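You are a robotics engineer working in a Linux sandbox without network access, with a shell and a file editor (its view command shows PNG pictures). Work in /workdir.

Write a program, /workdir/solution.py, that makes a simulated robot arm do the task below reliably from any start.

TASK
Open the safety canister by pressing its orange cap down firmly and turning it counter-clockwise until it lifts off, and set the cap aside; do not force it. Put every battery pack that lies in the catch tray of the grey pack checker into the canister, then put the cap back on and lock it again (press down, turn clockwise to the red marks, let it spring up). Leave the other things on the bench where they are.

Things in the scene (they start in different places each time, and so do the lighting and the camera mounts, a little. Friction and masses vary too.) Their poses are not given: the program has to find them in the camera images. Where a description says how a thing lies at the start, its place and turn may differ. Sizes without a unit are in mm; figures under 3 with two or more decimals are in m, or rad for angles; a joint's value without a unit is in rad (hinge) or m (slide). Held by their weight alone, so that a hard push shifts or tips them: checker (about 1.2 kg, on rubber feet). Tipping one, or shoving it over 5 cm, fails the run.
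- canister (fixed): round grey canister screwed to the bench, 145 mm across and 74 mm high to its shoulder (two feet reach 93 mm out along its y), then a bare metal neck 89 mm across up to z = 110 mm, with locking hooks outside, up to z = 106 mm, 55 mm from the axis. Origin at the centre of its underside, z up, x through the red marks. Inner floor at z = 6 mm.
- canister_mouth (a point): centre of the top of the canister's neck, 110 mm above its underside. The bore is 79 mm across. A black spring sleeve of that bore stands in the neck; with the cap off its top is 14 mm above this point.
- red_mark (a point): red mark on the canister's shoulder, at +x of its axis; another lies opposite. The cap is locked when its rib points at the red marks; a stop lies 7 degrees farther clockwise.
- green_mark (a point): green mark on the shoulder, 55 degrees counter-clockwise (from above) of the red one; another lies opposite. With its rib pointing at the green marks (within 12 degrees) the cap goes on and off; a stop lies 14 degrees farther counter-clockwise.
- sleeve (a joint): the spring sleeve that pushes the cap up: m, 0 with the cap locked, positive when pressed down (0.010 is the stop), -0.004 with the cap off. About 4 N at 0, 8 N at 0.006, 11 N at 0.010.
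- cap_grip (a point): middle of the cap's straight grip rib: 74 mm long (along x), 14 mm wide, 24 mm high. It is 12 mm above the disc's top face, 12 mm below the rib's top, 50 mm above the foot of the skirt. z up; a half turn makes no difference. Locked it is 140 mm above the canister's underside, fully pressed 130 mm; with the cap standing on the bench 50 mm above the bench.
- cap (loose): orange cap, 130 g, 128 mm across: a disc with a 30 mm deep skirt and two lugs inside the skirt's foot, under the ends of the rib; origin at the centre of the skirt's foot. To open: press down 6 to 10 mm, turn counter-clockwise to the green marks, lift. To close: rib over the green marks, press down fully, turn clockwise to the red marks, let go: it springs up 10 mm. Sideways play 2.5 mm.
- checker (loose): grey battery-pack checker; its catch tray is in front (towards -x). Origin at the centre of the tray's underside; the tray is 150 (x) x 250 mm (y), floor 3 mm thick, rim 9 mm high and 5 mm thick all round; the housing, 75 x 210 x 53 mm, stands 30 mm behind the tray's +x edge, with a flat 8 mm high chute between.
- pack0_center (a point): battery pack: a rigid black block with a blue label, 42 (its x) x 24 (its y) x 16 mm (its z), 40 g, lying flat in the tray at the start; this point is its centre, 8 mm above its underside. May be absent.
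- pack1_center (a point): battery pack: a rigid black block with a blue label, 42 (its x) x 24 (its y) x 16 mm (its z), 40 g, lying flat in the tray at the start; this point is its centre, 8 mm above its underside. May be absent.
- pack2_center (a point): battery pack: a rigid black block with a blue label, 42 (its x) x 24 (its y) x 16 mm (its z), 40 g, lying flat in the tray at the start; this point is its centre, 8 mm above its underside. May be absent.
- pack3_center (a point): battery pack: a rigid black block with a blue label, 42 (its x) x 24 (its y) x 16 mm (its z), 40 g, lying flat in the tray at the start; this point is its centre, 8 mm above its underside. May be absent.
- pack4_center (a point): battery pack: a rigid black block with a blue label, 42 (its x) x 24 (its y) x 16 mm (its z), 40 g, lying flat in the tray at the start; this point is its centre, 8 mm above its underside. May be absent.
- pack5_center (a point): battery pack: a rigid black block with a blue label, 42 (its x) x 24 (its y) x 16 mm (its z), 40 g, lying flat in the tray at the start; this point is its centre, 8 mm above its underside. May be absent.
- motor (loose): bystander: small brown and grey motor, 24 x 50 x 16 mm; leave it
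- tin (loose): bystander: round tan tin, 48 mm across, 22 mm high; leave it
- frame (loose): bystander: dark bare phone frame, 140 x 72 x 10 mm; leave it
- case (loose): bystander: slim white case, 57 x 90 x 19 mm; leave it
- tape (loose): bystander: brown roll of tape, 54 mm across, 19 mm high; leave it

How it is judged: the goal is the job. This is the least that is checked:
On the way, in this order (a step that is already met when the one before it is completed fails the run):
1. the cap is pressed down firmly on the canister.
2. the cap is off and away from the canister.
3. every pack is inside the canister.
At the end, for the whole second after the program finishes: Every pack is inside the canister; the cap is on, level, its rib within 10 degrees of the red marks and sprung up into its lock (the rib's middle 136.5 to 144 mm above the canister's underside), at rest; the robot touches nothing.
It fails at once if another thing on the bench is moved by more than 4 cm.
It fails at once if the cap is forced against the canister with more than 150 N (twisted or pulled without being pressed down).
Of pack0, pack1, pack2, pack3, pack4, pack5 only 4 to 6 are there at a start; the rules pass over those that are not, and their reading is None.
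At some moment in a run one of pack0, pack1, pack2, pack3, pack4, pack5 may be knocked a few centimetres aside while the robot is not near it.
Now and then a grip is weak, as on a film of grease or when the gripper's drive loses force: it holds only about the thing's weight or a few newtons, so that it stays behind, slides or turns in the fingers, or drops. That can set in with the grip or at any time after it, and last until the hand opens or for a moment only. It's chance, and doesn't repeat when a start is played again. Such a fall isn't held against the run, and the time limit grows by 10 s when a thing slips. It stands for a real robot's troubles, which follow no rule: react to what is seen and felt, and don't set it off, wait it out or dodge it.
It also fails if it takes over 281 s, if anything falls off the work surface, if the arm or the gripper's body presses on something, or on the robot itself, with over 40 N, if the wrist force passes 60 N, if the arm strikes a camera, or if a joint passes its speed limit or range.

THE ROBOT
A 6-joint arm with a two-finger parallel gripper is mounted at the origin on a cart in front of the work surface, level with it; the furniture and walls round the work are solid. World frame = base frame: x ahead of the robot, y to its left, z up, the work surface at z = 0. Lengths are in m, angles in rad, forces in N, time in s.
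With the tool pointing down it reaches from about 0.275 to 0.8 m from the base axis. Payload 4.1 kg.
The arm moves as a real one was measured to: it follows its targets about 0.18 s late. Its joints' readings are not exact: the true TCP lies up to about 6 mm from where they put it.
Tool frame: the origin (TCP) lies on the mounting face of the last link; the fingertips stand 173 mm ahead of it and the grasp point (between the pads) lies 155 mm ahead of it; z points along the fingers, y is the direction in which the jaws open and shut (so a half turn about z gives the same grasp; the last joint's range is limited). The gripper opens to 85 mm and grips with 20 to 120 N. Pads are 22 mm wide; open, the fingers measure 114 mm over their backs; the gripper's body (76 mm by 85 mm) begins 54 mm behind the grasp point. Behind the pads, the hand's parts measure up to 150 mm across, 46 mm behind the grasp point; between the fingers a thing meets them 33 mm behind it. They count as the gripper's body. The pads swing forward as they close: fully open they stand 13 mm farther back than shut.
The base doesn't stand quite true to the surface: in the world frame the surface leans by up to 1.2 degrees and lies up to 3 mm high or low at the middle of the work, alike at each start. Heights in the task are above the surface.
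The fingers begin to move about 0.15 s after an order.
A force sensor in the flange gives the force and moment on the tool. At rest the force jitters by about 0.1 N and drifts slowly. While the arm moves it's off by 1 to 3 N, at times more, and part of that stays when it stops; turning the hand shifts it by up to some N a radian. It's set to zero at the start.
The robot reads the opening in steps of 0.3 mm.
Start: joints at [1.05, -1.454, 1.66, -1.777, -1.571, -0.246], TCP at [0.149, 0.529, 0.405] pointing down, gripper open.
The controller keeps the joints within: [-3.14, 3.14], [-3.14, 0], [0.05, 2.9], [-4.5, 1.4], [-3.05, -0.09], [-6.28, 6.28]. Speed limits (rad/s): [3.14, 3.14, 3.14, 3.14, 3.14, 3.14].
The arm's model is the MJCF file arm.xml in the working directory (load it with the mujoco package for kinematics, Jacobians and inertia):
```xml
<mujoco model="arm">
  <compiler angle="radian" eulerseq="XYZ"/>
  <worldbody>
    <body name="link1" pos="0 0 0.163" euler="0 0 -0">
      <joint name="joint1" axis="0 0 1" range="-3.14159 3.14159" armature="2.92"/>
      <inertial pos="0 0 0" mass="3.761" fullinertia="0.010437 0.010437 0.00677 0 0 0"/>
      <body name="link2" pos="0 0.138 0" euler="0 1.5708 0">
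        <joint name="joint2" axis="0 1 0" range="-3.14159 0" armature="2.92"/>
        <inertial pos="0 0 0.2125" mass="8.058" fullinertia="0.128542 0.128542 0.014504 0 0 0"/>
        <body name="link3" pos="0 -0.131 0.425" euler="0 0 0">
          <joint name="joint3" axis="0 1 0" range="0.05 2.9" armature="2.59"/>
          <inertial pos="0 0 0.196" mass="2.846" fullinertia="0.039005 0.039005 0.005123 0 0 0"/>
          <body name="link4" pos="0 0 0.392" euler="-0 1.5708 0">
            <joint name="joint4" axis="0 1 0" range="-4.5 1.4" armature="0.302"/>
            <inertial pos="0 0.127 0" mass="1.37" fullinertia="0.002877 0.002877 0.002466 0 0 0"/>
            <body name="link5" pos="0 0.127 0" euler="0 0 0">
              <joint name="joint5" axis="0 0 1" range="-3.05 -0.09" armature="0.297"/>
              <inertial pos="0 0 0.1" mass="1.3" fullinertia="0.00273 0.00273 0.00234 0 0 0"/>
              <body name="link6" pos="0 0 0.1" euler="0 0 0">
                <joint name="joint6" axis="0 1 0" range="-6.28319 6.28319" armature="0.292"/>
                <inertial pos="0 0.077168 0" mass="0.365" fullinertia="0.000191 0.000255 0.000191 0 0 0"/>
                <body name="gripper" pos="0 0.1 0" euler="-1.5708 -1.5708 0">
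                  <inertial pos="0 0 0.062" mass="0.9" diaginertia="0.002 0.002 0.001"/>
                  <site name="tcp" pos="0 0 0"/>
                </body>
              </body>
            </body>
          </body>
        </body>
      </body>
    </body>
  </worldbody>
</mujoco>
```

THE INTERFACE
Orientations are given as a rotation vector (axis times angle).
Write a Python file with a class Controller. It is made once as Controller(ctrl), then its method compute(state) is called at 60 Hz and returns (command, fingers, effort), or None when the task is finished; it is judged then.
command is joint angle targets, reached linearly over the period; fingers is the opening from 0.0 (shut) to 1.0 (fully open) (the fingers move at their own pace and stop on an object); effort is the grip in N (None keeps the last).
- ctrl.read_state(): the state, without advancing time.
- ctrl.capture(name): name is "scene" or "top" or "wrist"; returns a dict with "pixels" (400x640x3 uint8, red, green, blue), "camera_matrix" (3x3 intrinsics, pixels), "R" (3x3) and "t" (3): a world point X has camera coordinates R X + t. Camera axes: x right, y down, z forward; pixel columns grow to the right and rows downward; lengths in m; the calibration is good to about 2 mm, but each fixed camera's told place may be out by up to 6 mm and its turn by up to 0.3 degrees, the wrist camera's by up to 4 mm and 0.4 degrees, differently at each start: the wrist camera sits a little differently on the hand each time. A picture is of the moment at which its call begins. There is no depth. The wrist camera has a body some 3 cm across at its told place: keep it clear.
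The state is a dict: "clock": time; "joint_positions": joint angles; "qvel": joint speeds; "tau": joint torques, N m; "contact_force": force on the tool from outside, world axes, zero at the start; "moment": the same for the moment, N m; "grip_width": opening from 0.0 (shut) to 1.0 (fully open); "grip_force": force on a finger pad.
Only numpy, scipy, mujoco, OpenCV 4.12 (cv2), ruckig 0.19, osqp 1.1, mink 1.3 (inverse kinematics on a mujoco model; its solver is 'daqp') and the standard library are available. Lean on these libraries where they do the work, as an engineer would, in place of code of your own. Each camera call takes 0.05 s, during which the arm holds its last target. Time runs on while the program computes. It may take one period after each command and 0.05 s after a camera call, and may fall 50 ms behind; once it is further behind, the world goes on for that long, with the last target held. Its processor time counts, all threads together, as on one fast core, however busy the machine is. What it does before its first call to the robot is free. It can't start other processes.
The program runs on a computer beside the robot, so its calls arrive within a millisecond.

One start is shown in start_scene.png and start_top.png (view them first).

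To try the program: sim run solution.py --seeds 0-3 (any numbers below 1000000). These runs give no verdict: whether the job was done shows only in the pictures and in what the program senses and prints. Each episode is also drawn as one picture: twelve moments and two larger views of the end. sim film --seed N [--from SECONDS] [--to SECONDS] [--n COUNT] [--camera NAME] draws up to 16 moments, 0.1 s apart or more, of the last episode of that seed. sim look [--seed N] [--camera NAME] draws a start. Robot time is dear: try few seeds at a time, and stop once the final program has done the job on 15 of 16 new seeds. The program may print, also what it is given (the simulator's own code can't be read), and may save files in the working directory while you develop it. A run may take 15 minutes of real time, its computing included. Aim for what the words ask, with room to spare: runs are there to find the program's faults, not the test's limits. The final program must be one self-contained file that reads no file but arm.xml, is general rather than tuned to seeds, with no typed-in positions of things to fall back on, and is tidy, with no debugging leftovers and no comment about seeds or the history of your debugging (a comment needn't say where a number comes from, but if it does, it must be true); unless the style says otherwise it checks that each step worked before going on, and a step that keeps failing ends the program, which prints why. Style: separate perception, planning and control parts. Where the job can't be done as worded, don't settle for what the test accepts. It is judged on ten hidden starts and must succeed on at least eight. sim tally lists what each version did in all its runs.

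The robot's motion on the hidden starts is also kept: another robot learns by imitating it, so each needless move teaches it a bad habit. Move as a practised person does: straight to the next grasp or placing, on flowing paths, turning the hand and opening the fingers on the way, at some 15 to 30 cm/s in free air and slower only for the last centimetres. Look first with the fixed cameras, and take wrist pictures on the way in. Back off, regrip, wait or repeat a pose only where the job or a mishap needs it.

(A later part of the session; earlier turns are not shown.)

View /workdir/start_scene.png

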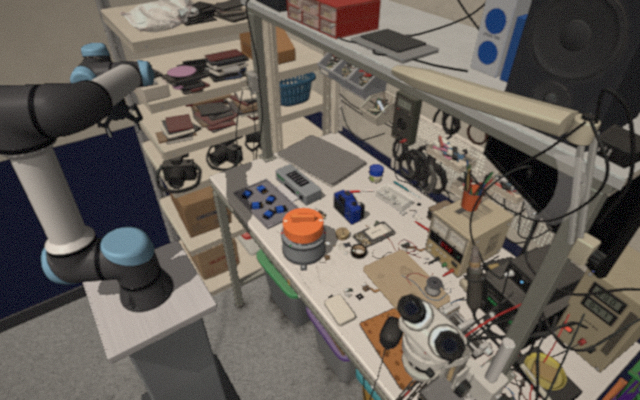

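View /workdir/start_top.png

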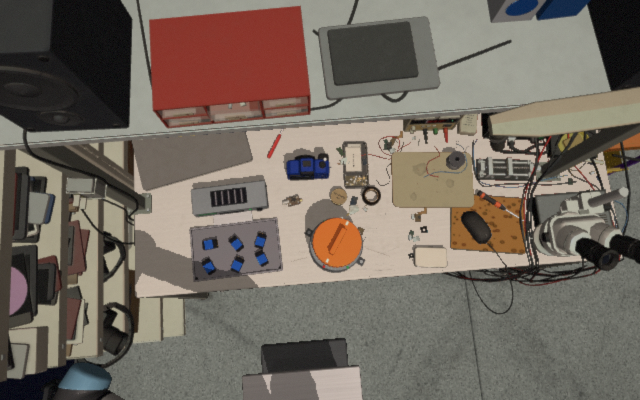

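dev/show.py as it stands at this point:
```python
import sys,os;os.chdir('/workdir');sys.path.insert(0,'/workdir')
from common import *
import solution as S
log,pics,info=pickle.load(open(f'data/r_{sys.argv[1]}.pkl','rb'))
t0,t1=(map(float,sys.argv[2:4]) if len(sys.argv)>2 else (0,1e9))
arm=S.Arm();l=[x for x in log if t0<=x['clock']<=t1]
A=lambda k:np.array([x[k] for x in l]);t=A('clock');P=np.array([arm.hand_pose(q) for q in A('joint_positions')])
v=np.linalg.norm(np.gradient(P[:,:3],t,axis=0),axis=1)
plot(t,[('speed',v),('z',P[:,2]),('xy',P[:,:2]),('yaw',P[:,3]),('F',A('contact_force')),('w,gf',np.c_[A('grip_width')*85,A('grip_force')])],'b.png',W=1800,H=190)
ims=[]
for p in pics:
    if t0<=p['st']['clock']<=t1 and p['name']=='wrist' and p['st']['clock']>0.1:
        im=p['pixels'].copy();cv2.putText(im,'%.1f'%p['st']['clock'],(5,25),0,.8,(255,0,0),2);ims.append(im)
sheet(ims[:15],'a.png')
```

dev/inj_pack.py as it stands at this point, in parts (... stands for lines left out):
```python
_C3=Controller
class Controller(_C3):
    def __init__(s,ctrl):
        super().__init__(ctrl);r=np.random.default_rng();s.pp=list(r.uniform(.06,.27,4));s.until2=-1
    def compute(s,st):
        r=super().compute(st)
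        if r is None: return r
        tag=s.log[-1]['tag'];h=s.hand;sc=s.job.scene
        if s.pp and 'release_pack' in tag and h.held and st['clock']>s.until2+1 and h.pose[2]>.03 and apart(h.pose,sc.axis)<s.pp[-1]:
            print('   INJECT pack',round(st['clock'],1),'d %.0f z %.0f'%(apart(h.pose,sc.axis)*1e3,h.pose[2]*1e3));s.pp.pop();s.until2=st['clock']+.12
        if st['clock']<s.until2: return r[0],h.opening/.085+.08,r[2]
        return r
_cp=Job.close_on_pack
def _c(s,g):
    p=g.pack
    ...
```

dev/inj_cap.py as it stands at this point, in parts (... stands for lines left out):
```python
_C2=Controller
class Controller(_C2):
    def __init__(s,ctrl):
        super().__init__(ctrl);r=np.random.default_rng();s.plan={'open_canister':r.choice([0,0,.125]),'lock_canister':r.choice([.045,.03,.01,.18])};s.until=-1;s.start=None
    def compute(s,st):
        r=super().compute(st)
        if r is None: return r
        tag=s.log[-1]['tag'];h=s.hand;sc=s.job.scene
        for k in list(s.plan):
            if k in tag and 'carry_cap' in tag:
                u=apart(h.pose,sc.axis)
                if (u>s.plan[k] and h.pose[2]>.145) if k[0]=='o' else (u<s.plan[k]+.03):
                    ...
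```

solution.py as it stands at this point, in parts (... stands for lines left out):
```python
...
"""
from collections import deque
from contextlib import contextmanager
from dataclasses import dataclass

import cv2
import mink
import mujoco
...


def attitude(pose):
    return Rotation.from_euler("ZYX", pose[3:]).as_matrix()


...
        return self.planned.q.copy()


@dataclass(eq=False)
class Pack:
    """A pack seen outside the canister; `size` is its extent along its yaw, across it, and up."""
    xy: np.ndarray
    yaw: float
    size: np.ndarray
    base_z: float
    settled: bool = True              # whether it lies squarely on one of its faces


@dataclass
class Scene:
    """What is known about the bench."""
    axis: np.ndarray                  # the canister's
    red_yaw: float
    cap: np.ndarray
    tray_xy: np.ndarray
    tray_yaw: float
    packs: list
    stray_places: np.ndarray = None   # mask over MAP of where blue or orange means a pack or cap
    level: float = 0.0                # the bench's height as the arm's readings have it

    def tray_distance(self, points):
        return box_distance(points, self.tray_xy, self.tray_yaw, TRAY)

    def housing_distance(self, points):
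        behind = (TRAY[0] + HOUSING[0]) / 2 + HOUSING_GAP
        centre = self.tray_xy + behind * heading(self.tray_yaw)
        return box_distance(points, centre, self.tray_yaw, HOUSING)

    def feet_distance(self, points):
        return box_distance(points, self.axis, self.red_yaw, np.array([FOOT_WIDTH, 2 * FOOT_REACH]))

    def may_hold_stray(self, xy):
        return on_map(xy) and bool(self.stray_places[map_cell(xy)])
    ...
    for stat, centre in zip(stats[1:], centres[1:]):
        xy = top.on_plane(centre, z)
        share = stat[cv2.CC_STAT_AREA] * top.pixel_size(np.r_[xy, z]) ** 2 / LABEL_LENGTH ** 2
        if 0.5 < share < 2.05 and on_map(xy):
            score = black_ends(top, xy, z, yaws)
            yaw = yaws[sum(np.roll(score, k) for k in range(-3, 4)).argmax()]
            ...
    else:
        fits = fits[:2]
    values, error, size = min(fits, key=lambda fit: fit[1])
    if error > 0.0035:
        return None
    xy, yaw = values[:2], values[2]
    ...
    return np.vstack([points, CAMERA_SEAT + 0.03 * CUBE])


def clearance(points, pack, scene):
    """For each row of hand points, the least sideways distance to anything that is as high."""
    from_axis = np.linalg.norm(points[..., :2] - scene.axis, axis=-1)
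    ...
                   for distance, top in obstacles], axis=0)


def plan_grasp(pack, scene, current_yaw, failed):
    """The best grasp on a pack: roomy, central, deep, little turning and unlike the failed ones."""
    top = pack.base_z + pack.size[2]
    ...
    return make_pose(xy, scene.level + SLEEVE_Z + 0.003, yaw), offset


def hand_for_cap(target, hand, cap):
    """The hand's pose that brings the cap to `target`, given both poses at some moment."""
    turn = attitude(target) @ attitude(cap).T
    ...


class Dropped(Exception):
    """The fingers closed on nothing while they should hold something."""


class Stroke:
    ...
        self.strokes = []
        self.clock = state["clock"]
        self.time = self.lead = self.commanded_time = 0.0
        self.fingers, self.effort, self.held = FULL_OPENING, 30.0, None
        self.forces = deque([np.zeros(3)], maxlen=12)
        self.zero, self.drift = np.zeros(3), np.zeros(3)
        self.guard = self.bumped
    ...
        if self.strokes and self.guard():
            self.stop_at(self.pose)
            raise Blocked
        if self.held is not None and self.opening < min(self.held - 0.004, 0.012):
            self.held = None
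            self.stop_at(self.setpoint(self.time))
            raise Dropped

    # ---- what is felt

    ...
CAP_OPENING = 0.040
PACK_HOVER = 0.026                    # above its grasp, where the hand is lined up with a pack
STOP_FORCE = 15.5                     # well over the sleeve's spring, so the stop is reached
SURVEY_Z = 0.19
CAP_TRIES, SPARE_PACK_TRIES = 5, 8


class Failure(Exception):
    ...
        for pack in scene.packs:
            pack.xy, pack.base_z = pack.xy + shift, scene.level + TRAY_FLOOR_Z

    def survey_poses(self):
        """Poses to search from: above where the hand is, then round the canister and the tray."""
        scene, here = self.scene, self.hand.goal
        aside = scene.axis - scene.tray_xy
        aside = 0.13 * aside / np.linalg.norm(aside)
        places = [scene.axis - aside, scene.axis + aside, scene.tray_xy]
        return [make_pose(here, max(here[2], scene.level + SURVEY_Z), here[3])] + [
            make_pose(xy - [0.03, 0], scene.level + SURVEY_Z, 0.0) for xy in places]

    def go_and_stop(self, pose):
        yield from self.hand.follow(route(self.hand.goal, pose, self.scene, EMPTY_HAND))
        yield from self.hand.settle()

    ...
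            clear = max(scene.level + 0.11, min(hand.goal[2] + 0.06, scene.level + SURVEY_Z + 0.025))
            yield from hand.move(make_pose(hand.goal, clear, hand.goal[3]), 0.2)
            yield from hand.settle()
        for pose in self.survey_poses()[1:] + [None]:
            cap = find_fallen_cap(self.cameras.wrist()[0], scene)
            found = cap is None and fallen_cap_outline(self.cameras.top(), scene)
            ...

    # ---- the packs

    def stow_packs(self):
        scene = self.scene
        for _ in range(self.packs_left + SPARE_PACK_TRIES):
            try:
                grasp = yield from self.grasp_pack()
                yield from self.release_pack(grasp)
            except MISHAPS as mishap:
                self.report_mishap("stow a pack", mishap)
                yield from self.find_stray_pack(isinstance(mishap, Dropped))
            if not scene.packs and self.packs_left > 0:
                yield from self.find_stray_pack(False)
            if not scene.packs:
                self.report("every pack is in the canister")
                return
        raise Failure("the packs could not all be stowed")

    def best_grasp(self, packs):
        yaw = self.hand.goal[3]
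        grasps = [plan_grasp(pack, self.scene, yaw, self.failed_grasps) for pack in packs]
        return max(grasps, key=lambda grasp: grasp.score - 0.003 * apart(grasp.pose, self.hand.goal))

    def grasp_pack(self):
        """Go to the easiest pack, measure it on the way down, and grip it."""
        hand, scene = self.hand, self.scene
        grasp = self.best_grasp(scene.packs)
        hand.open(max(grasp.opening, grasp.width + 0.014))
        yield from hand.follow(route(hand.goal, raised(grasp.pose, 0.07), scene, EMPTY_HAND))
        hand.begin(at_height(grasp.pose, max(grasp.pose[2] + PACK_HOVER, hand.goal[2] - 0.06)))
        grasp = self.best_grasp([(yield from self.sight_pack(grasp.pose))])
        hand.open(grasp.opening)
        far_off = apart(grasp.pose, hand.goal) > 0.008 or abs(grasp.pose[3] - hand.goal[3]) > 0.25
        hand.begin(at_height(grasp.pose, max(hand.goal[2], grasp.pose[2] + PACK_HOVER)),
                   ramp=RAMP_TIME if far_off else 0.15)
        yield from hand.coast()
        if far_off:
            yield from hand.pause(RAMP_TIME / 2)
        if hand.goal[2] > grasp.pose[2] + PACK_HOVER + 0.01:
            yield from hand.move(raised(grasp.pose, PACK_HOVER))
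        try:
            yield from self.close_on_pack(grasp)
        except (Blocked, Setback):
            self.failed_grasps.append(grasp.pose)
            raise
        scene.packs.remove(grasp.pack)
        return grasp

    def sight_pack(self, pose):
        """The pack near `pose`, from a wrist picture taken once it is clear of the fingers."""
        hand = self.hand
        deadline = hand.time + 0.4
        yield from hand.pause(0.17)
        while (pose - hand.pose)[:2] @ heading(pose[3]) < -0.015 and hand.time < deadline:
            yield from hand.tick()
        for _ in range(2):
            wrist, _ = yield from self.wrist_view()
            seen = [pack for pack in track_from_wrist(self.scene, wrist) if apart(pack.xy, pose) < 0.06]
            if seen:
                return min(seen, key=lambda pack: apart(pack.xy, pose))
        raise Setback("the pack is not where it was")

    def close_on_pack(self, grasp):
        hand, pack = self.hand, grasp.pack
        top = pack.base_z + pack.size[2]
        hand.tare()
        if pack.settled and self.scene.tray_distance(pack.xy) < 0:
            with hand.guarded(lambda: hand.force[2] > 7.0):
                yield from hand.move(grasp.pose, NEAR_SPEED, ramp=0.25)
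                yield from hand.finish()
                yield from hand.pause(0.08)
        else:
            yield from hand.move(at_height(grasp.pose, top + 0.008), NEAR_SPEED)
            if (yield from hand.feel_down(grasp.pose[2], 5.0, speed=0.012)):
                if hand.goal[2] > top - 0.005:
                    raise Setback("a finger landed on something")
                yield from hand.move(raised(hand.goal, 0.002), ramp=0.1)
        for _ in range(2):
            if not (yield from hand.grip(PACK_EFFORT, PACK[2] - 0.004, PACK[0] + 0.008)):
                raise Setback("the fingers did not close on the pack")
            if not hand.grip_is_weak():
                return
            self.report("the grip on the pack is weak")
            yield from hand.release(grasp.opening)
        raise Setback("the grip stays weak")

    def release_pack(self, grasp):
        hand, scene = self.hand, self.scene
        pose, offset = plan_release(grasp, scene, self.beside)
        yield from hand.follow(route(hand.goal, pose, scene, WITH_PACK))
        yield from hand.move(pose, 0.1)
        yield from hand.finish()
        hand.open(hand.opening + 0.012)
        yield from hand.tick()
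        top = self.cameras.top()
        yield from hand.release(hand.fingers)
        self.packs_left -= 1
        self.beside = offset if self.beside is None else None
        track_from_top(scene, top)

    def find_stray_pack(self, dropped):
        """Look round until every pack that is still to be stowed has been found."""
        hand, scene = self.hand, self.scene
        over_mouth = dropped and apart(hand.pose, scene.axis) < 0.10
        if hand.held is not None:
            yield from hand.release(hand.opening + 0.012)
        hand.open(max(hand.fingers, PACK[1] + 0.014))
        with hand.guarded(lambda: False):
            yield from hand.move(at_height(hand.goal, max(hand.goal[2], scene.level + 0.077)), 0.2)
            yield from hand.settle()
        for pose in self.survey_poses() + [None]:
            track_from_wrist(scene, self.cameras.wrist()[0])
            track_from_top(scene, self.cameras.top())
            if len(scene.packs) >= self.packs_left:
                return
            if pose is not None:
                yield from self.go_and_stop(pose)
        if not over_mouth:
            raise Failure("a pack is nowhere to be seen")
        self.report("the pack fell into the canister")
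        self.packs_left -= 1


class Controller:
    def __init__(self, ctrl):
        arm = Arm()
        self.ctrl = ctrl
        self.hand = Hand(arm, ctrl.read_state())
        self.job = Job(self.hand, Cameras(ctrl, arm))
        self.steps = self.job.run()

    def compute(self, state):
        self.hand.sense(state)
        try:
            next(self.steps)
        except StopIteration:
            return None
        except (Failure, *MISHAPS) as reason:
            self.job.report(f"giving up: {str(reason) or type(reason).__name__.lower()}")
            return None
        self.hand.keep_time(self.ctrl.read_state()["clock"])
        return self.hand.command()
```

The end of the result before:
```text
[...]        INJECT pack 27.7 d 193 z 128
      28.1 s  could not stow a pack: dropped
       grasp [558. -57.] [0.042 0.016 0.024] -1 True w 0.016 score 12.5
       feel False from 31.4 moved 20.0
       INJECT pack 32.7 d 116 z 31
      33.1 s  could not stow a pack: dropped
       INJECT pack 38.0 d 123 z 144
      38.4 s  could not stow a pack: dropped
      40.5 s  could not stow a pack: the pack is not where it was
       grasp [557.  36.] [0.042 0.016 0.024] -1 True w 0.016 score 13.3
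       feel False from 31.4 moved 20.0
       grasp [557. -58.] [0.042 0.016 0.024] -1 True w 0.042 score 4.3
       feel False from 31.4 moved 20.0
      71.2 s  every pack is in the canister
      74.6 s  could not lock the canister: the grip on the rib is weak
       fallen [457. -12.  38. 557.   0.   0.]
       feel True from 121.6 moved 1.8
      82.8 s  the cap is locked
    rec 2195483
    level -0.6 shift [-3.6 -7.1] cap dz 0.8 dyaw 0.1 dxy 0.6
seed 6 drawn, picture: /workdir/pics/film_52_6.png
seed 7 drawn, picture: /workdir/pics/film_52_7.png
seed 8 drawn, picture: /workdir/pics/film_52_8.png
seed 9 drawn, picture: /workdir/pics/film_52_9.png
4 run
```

```bash
cd /workdir; python - <<'E'
import cv2,glob,numpy as np
cv2.imwrite('pics/c.png',np.vstack([cv2.imread(f'pics/film_52_{i}.png')[675:] for i in (7,8)]))
E
cd dev; python show.py 2194501 22 50
```

View /workdir/pics/c.png

View /workdir/pics/a.png

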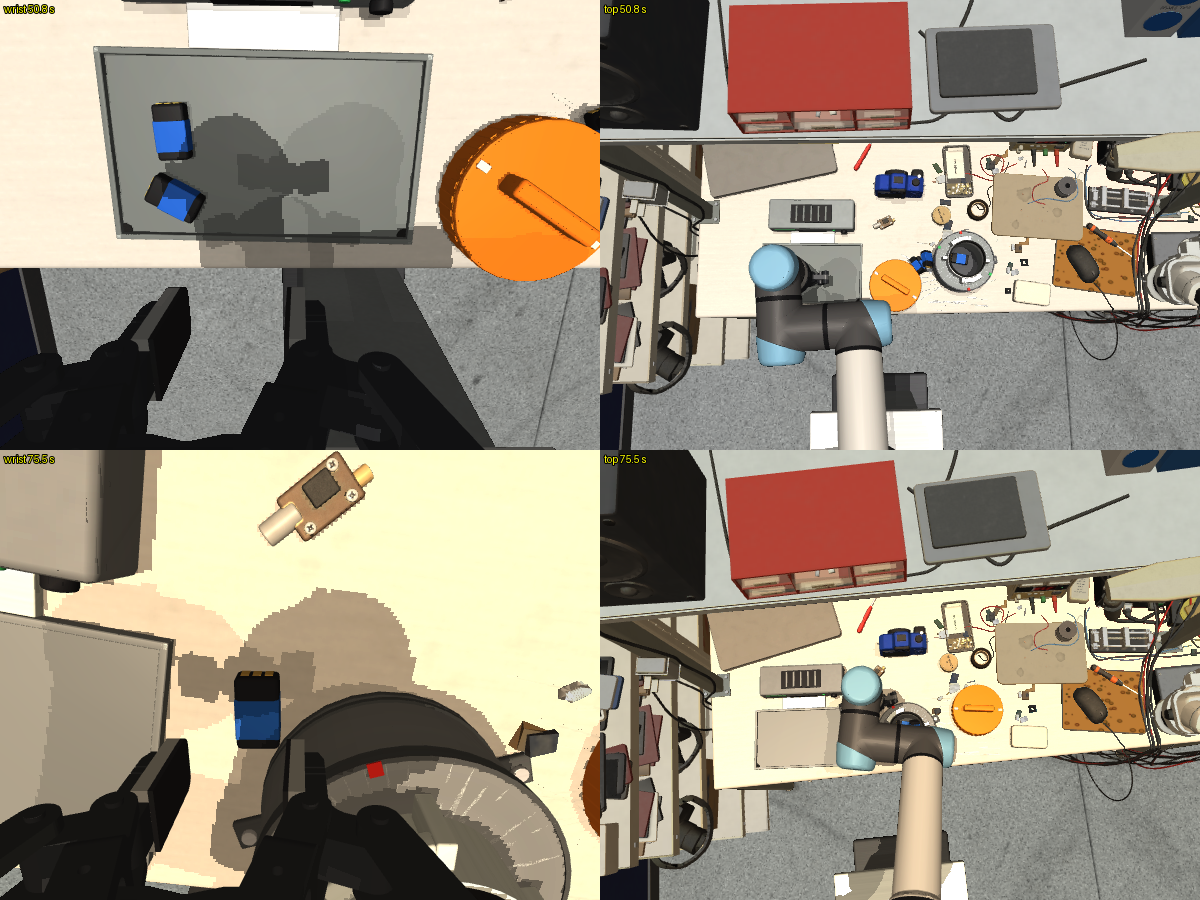

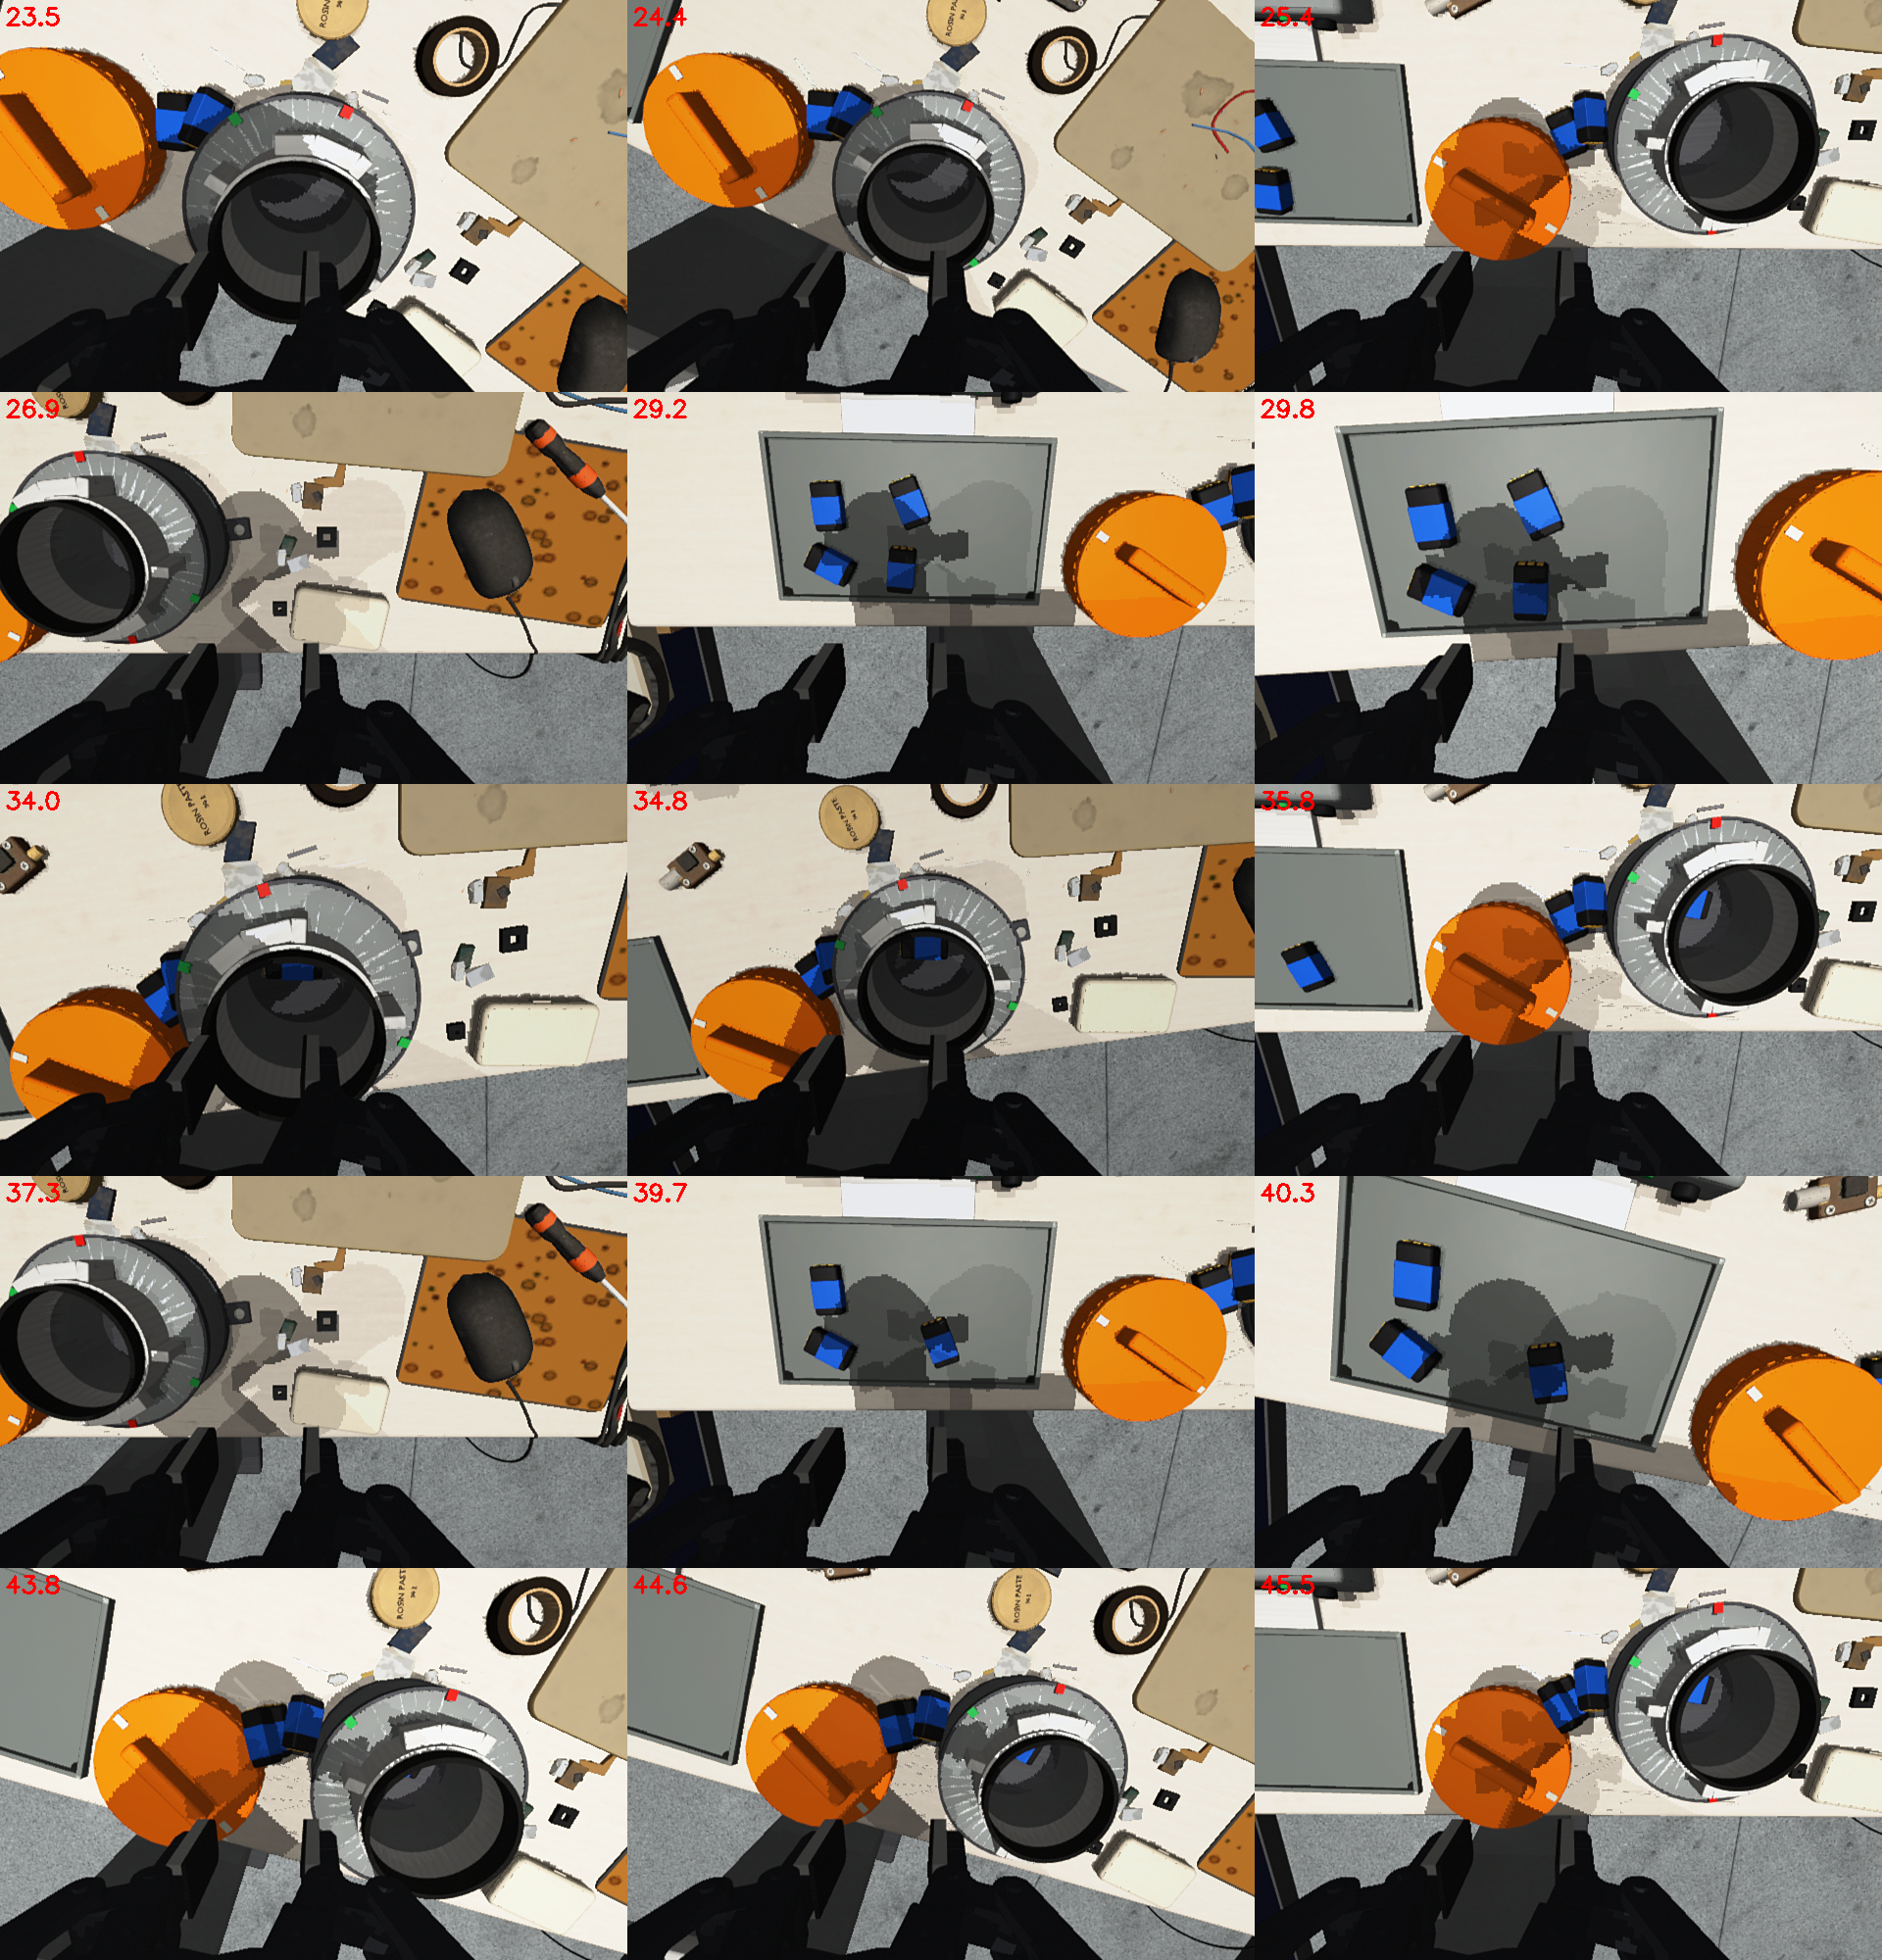

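```bash
cd /workdir; python - <<'E'
s=open('solution.py').read()
def rep(a,b):
    global s
    assert s.count(a)==1,(s.count(a),a); s=s.replace(a,b)
def between(a,b,new):
    global s
    i=s.index(a);j=s.index(b,i);s=s[:i]+new+s[j:]
between("@dataclass\nclass Grasp","def clearance",'''@dataclass
class Grasp:
    pack: Pack
    pose: np.ndarray
    width: float
    opening: float
    shift: float                      # of the hand from the pack's middle, along the tool's x
    score: float
    plain: bool                       # upright and square on a pack lying free in the tray


def hand_points(openings):
    """For each opening, points on the hand's outline in the frame of the hand's pose."""
    finger = [(0.011, 0.0, 0.0), (0.011, 0.009, 0.0), (0.011, 0.0145, 0.006), (0.014, 0.023, 0.028),
              (0.020, 0.033, 0.045), (0.020, 0.033, 0.065)]
    body = [(0.038, y, z) for y in (0.0, 0.043) for z in (0.072, 0.11)]
    finger, body = (np.array([(k * x, side * y, z) for x, y, z in rows for k in (-1, 0, 1)
                              for side in (-1, 1)]) for rows in (finger, body))
    spread = np.zeros((len(finger) + len(body) + len(CUBE), 3))
    spread[:len(finger), 1] = np.resize([-0.5, 0.5], len(finger))
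    return np.vstack([finger, body, CAMERA_SEAT + 0.03 * CUBE]) + openings[:, None, None] * spread


''')
between("def plan_grasp","def hand_for_cap",'''def grasp_options(pack, current_yaw, awkward):
    """Rows of (yaw, skew, pitch, play, shift, depth); `awkward` adds skewed and leaning grasps."""
    skews = np.radians([0, -22, 22, 45] if awkward else [0])
    pitches = np.radians([0, -18, 18, -35, 35] if awkward else [0])
    options = []
    for crosswise, skew in product((0, 1), skews):
        yaw = hand_yaw(pack.yaw + crosswise * np.pi / 2 + skew, current_yaw)
        yaws = {yaw, hand_yaw(yaw, yaw + np.pi), hand_yaw(yaw, yaw - np.pi)} if awkward else {yaw}
        shares = [0] if skew else [0, -0.15, 0.15, -0.3, 0.3] + [-0.5, 0.5] * awkward
        shifts = np.multiply(shares, pack.size[crosswise] - 0.016)
        options += product(yaws, [skew], pitches, (0.007, 0.004), shifts, (0.012, 0.0075))
    return np.array(options)


def plan_grasp(pack, scene, current_yaw, failed, awkward=False):
    """The best grasp on a pack: roomy, central, deep, little turning and unlike the failed ones."""
    yaw, skew, pitch, play, shift, depth = grasp_options(pack, current_yaw, awkward).T
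    width = np.abs(heading(yaw - pack.yaw)).T @ pack.size[[1, 0]]
    z = pack.base_z + np.maximum(pack.size[2] - depth, 0.003 + 0.011 * np.abs(np.sin(pitch)))
    poses = np.c_[pack.xy + (shift * heading(yaw)).T, z, yaw, pitch, 0 * yaw]
    points = poses[:, None, :3] + hand_points(width + 2 * play) @ attitude(poses).swapaxes(1, 2)
    room = clearance(points, pack, scene)
    repeats = sum(np.abs(np.sin(pose[3] - yaw)) + np.abs(pose[4] - pitch) < 0.3
                  for pose in failed if apart(pose, pack.xy) < 0.025)
    score = (np.minimum(room, 0.005) + 3 * np.minimum(room - 0.002, 0) + 0.5 * play + 0.4 * depth
             - 0.35 * np.abs(shift) - 0.006 * (width > 0.03) - 0.010 * np.abs(skew)
             - 0.006 * np.abs(pitch) - 0.0006 * np.abs(yaw - current_yaw) - 0.012 * repeats)
    k = score.argmax()
    plain = not awkward and pack.settled and room[k] > 0 and scene.tray_distance(pack.xy) < 0
    return Grasp(pack, poses[k], width[k], width[k] + 2 * play[k], shift[k], score[k], plain)


def plan_release(grasp, scene, beside):
    """The hand's pose for letting a pack into the bore, and the next value of `beside`.

    Packs go in side by side in pairs, which keeps the pile well below the cap; `beside` is the
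    offset from the axis of the first of a pair, or None when no pair is open.
    """
    across = np.pi / 2 if grasp.width < 0.03 else 0.0
    yaw = grasp.pose[3]
    if not grasp.plain:
        offset = np.zeros(2)
    elif beside is None:
        offset = beside = 0.0135 * heading(nearest_turn(yaw + across, np.pi / 2))
    else:
        offset, beside = -beside, None
        yaw = hand_yaw(np.arctan2(offset[1], offset[0]) - across, yaw)
    xy = scene.axis + offset + grasp.shift * heading(yaw)
    return make_pose(xy, scene.level + SLEEVE_Z + 0.003, yaw), beside


''')
rep('Rotation.from_euler("ZYX", pose[3:])','Rotation.from_euler("ZYX", pose[..., 3:])')
rep("from dataclasses import dataclass\n","from dataclasses import dataclass\nfrom itertools import product\n")
between("    def stow_packs","class Controller",'''    def stow_packs(self):
        scene = self.scene
        for _ in range(len(scene.packs) + SPARE_PACK_TRIES):
            try:
                grasp = yield from self.grasp_pack()
                yield from self.release_pack(grasp)
            except MISHAPS as mishap:
                self.report_mishap("stow a pack", mishap)
                yield from self.find_stray_pack(mishap.place if isinstance(mishap, Dropped) else None)
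            if not scene.packs and self.packs_left > 0:
                yield from self.find_stray_pack(None)
            if not scene.packs:
                self.report("every pack is in the canister")
                return
        raise Failure("the packs could not all be stowed")

    def plan(self, pack, awkward=False):
        return plan_grasp(pack, self.scene, self.hand.goal[3], self.failed_grasps, awkward)

    def grasp_pack(self):
        """Grip a stray pack if there is one, else the easiest in the tray."""
        hand, scene = self.hand, self.scene
        strays = [pack for pack in scene.packs if scene.tray_distance(pack.xy) > 0]
        grasp = max(map(self.plan, strays or scene.packs),
                    key=lambda grasp: grasp.score - 0.003 * apart(grasp.pose, hand.goal))
        hand.open(max(grasp.opening, grasp.width + 0.014))
        if strays:
            outward = np.arctan2(*(grasp.pack.xy - scene.axis)[::-1])
            yaw = np.clip(outward, -np.pi / 2, np.pi / 2)
            yield from self.go_and_stop(make_pose(grasp.pose, grasp.pose[2] + 0.08, yaw))
        else:
            yield from hand.follow(route(hand.goal, raised(grasp.pose, 0.07), scene, EMPTY_HAND))
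            if grasp.plain or hand.goal[2] < grasp.pose[2] + 0.08:
                hand.begin(at_height(grasp.pose, max(grasp.pose[2] + PACK_HOVER, hand.goal[2] - 0.06)))
        pack = yield from self.sight_pack(grasp.pose)
        grasp = self.plan(pack)
        try:
            if grasp.plain:
                yield from self.sweep_down(grasp)
            else:
                yield from hand.finish()
                grasp = self.plan(pack, awkward=True)
                yield from self.feel_way_down(grasp)
            yield from self.close_on_pack(grasp)
        except (Blocked, Setback):
            self.failed_grasps.append(grasp.pose)
            raise
        scene.packs.remove(pack)
        return grasp

    def sight_pack(self, pose):
        """The pack near `pose`, from a wrist picture taken once it is clear of the fingers."""
        hand = self.hand
        deadline = hand.time + 0.4
        yield from hand.pause(0.17)
        while (pose - hand.pose)[:2] @ heading(pose[3]) < -0.015 and hand.time < deadline:
            yield from hand.tick()
        for _ in range(2):
            wrist, _ = yield from self.wrist_view()
            seen = [pack for pack in track_from_wrist(self.scene, wrist) if apart(pack.xy, pose) < 0.06]
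            if seen:
                return min(seen, key=lambda pack: apart(pack.xy, pose))
        raise Setback("the pack is not where it was")

    def sweep_down(self, grasp):
        """Bend the running descent towards a plain grasp."""
        hand, hover = self.hand, raised(grasp.pose, PACK_HOVER)
        hand.open(grasp.opening)
        far_off = apart(hover, hand.goal) > 0.008 or abs(hover[3] - hand.goal[3]) > 0.25
        yield from hand.move(at_height(hover, max(hand.goal[2], hover[2])),
                             ramp=RAMP_TIME if far_off else 0.15)
        if far_off:
            yield from hand.pause(RAMP_TIME / 2)
        if hand.goal[2] > hover[2] + 0.01:
            yield from hand.move(hover)
        hand.tare()
        with hand.guarded(lambda: hand.force[2] > 7.0):
            yield from hand.move(grasp.pose, NEAR_SPEED, ramp=0.25)
            yield from hand.finish()
        yield from hand.pause(0.08)

    def feel_way_down(self, grasp):
        """Line up above an awkward grasp and go down to it slowly enough to stop on a touch."""
        hand, top = self.hand, grasp.pack.base_z + grasp.pack.size[2]
        hand.open(grasp.opening)
        yield from hand.follow(route(hand.goal, at_height(grasp.pose, hand.goal[2]), self.scene, EMPTY_HAND))
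        yield from hand.move(at_height(grasp.pose, hand.goal[2]), ramp=0.15)
        yield from hand.finish()
        hand.tare()
        with hand.guarded(lambda: np.linalg.norm(hand.force) > 8.0):
            yield from hand.move(at_height(grasp.pose, top + 0.035), 0.1)
            yield from hand.move(at_height(grasp.pose, top + 0.012), 0.03)
        if (yield from hand.feel_down(grasp.pose[2], 5.0, speed=0.015)):
            if hand.goal[2] > top - 0.003:
                raise Setback("a finger landed on something")
            yield from hand.move(raised(hand.goal, 0.002), ramp=0.1)

    def close_on_pack(self, grasp):
        hand = self.hand
        for _ in range(2):
            if not (yield from hand.grip(PACK_EFFORT, PACK[2] - 0.004, PACK[0] + 0.008)):
                raise Setback("the fingers did not close on the pack")
            if not hand.grip_is_weak():
                return
            self.report("the grip on the pack is weak")
            yield from hand.release(grasp.opening)
        raise Setback("the grip stays weak")

    def release_pack(self, grasp):
        """Carry the pack over the bore and let it go; meanwhile see whether the others moved."""
        hand, scene = self.hand, self.scene
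        pose, beside = plan_release(grasp, scene, self.beside)
        yield from hand.follow(route(hand.goal, pose, scene, WITH_PACK))
        yield from hand.move(pose, 0.1)
        yield from hand.finish()
        hand.open(hand.opening + 0.014)
        yield from hand.tick()
        top = self.cameras.top()
        yield from hand.release(hand.fingers)
        self.packs_left, self.beside = self.packs_left - 1, beside
        track_from_top(scene, top)

    def find_stray_pack(self, lost_at):
        """Look round until all packs still to be stowed are found; one may be lost at a place."""
        hand, scene = self.hand, self.scene
        if hand.held is not None:
            lost_at = hand.pose
            yield from hand.release(hand.opening + 0.012)
        hand.open(max(hand.fingers, PACK[1] + 0.014))
        with hand.guarded(lambda: False):
            yield from hand.move(at_height(hand.goal, max(hand.goal[2], scene.level + 0.077)), 0.2)
            yield from hand.settle()
        from_axis = np.inf if lost_at is None else apart(lost_at, scene.axis)
        poses = self.survey_poses()
        if from_axis < MOUTH_REACH:
            poses = [] if from_axis < BORE_RADIUS / 2 else poses[:2]
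        for pose in poses + [None]:
            track_from_wrist(scene, self.cameras.wrist()[0])
            track_from_top(scene, self.cameras.top())
            if len(scene.packs) >= self.packs_left:
                return
            if pose is not None:
                yield from self.go_and_stop(pose)
        if from_axis > MOUTH_REACH:
            raise Failure("a pack is nowhere to be seen")
        self.report("the pack fell into the canister")
        self.packs_left -= 1


''')
between("    def survey_poses","    def go_and_stop",'''    def survey_poses(self):
        """Poses to search from: the canister's far side, its tray side, and the tray."""
        scene = self.scene
        aside = scene.axis - scene.tray_xy
        aside = 0.11 * aside / np.linalg.norm(aside)
        places = [scene.axis + aside, scene.axis - aside, scene.tray_xy]
        if apart(self.hand.goal, places[1]) < apart(self.hand.goal, scene.axis):
            places = [places[1], places[2], places[0]]
        return [make_pose(xy - [0.04, 0], scene.level + SURVEY_Z, 0.0) for xy in places]

''')
rep("self.survey_poses()[1:]","self.survey_poses()")
rep('''        if from_axis < MOUTH_REACH:
            poses = [] if from_axis < BORE_RADIUS / 2 else poses[:2]
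''','''        if from_axis < MOUTH_REACH:
            poses = [pose for pose in poses
                     if from_axis > BORE_RADIUS / 2 and apart(pose, scene.axis) < 0.15]
''')
rep("SURVEY_Z = 0.19\n","SURVEY_Z = 0.19\nMOUTH_REACH = 0.085                   # a pack lost this near the axis may have fallen in\n")
rep('''    """The fingers closed on nothing while they should hold something."""
''','''    """The fingers closed on nothing; `place` is where the hand last held the thing."""

    def __init__(self, place):
        super().__init__()
        self.place = place
''')
rep('''        if self.held is not None and self.opening < min(self.held - 0.004, 0.012):
            self.held = None
            self.stop_at(self.setpoint(self.time))
            raise Dropped
''','''        if self.held is None:
            return
        if self.opening > self.held - 0.002:
            self.held_at = self.state["joint_positions"]
        elif self.opening < min(self.held - 0.004, 0.012):
            self.held = None
            self.stop_at(self.setpoint(self.time))
            raise Dropped(self.arm.hand_pose(self.held_at))
''')
rep("        self.fingers, self.effort, self.held = FULL_OPENING, 30.0, None\n","        self.fingers, self.effort = FULL_OPENING, None\n        self.held, self.held_at = None, self.joints       # width gripped; joints when last felt\n")
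rep("if error > 0.0035:","if error > 0.005:")
rep("if 0.5 < share < 2.05","if 0.4 < share < 2.05")
rep("SPARE_PACK_TRIES = 5, 8","SPARE_PACK_TRIES = 6, 12")
open('solution.py','w').write(s)
t=open('dev/inj_pack.py').read()
t=t.replace("r.uniform(.06,.27,4)","r.uniform(.09,.2,3)").replace("h.pose[2]>.03","h.pose[2]>.06")
t=t[:t.index("    p=g.pack")]+"""    p=g.pack
    if not g.plain: print('   grasp d=%.0f'%(apart(p.xy,s.scene.axis)*1e3),p.size,round(p.base_z*1e3),p.settled,'w %.0f sh %.0f'%(g.width*1e3,g.shift*1e3),np.degrees(g.pose[3:5]).round(),'score %.1f'%(g.score*1e3))
    yield from _cp(s,g)
Job.feel_way_down=_c
"""
t=t.replace("_cp=Job.close_on_pack","_cp=Job.feel_way_down")
open('dev/inj_pack.py','w').write(t)
t=open('dev/inj_cap.py').read()
t=t.replace("'open_canister':r.choice([0,0,.125]),","").replace("r.choice([.045,.03,.01,.18])","r.choice([.015,.0,-.02,.13])").replace("and 'carry_cap' in tag","and h.held and 'grasp_cap' not in tag")
open('dev/inj_cap.py','w').write(t)
E
python dev/mk.py dev/inj_cap.py dev/inj_pack.py; sim run dev/rec.py --seeds 7-10
```

```text
seed 7: ran (77.93 s, 0.24 s of it while the program computed)
  peaks (forces smoothed over 0.04 s; joint_speed as a share of its limit): {'wrist_N': 21.21, 'joint_speed': 0.53}
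  printed:
       0.0 s  6 packs lie in the tray
       feel True from 122.6 moved 2.4
       feel True from 43.1 moved 3.0
       9.7 s  the cap is off and set aside
       INJECT pack 13.5 d 148 z 139
      14.0 s  could not stow a pack: dropped
       grasp d=185 [0.042 0.024 0.016] 0 True w 24 sh 0 [6. 0.] score 12.8
       feel True from 28.4 moved 18.5
       INJECT pack 21.1 d 126 z 130
      21.5 s  could not stow a pack: dropped
       grasp d=174 [0.042 0.016 0.024] 0 True w 16 sh 0 [61.  0.] score 13.3
       feel False from 36.4 moved 24.0
       INJECT pack 28.5 d 132 z 120
      28.9 s  could not stow a pack: dropped
       grasp d=117 [0.042 0.024 0.016] 0 True w 24 sh 0 [20. 18.] score 10.9
       feel False from 28.4 moved 21.6
      61.5 s  could not stow a pack: the pack is not where it was
      66.2 s  every pack is in the canister
       INJECT lock_canister 70.0 d 42 z 186
      70.4 s  could not lock the canister: dropped
       fallen [ 505. -220.  132. 1060.    0.    0.]
       feel True from 122.6 moved 2.2
      76.5 s  the cap is locked
    rec 2198785
    level 0.4 shift [-0.8 -4.6] cap dz -0.1 dyaw 0.2 dxy 0.4
seed 8: ran (76.52 s, 0.22 s of it while the program computed)
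  peaks (forces smoothed over 0.04 s; joint_speed as a share of its limit): {'wrist_N': 18.49, 'joint_speed': 0.65}
  printed:
       0.0 s  6 packs lie in the tray
       feel True from 122.0 moved 3.8
       6.5 s  could not open the canister: the grip on the rib is weak
       fallen [ 473.  -55.  132. 1326.    0.    0.]
       feel True from 42.5 moved 3.0
      12.0 s  the cap is off and set aside
       INJECT pack 16.0 d 154 z 98
      16.4 s  could not stow a pack: dropped
       INJECT pack 20.5 d 180 z 110
      20.9 s  could not stow a pack: dropped
       grasp d=117 [0.042 0.016 0.024] 0 True w 42 sh 0 [93.  0.] score 7.2
       feel False from 35.8 moved 24.0
       INJECT pack 28.1 d 117 z 62
      28.7 s  could not stow a pack: dropped
       grasp d=123 [0.042 0.016 0.024] 0 True w 16 sh 0 [-8.  0.] score 10.0
       feel False from 35.8 moved 24.0
       grasp d=336 [0.042 0.024 0.016] 3 True w 24 sh 0 [ 6. 35.] score 2.5
       feel False from 30.8 moved 18.7
      64.5 s  every pack is in the canister
       INJECT lock_canister 68.7 d 29 z 185
      69.0 s  could not lock the canister: dropped
       fallen [ 472.  -54.  132. 1348.   -0.    0.]
       feel True from 122.0 moved 2.0
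      75.1 s  the cap is locked
    rec 2199108
    level -0.2 shift [ 3.6 -1.4] cap dz 0.7 dyaw 0.1 dxy 0.2
seed 9: ran (45.68 s, 0.26 s of it while the program computed)
  peaks (forces smoothed over 0.04 s; joint_speed as a share of its limit): {'wrist_N': 20.27, 'joint_speed': 0.46}
  printed:
       0.0 s  6 packs lie in the tray
       feel True from 121.6 moved 2.4
       feel True from 41.8 moved -2.5
       9.5 s  the cap is off and set aside
       INJECT pack 13.6 d 90 z 151
      14.0 s  could not stow a pack: dropped
      14.9 s  the pack fell into the canister
       INJECT pack 19.9 d 130 z 145
      20.3 s  could not stow a pack: dropped
      23.2 s  could not stow a pack: the pack is not where it was
      24.5 s  could not stow a pack: the pack is not where it was
      25.9 s  could not stow a pack: the pack is not where it was
      27.2 s  could not stow a pack: the pack is not where it was
      28.6 s  could not stow a pack: the pack is not where it was
      29.9 s  could not stow a pack: the pack is not where it was
      31.3 s  could not stow a pack: the pack is not where it was
      32.6 s  could not stow a pack: the pack is not where it was
      34.0 s  could not stow a pack: the pack is not where it was
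      35.3 s  could not stow a pack: the pack is not where it was
      36.7 s  could not stow a pack: the pack is not where it was
      38.0 s  could not stow a pack: the pack is not where it was
      39.4 s  could not stow a pack: the pack is not where it was
      40.7 s  could not stow a pack: the pack is not where it was
      42.1 s  could not stow a pack: the pack is not where it was
      43.4 s  could not stow a pack: the pack is not where it was
      44.3 s  giving up: the packs could not all be stowed
    rec 2198438
    level -0.6 shift [-3.6 -7.1] cap dz -90.0 dyaw 55.0 dxy 159.5
seed 10: stopped at 30.17 s: the force at the wrist passed 60 N (30.17 s, 0.19 s of it while the program computed)
  peaks (forces smoothed over 0.04 s; joint_speed as a share of its limit): {'wrist_N': 60.03, 'joint_speed': 0.5}
  printed:
       0.0 s  4 packs lie in the tray
       feel True from 122.5 moved 2.4
       feel True from 43.0 moved 2.9
       9.3 s  the cap is off and set aside
       INJECT pack 12.8 d 166 z 128
      13.3 s  could not stow a pack: dropped
       grasp d=147 [0.042 0.024 0.016] 0 True w 24 sh 0 [38.  0.] score 12.8
       feel False from 28.3 moved 24.0
       INJECT pack 20.2 d 145 z 60
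      20.6 s  could not stow a pack: dropped
       grasp d=149 [0.042 0.016 0.024] 0 True w 16 sh 0 [30.  0.] score 12.7
       feel False from 36.3 moved 24.0
       INJECT pack 27.4 d 148 z 61
      27.8 s  could not stow a pack: dropped
      30.1 s  could not stow a pack: the pack is not where it was
seed 7 drawn, picture: /workdir/pics/film_56_7.png
seed 8 drawn, picture: /workdir/pics/film_56_8.png
seed 9 drawn, picture: /workdir/pics/film_56_9.png
seed 10 drawn, picture: /workdir/pics/film_56_10.png
4 run
```

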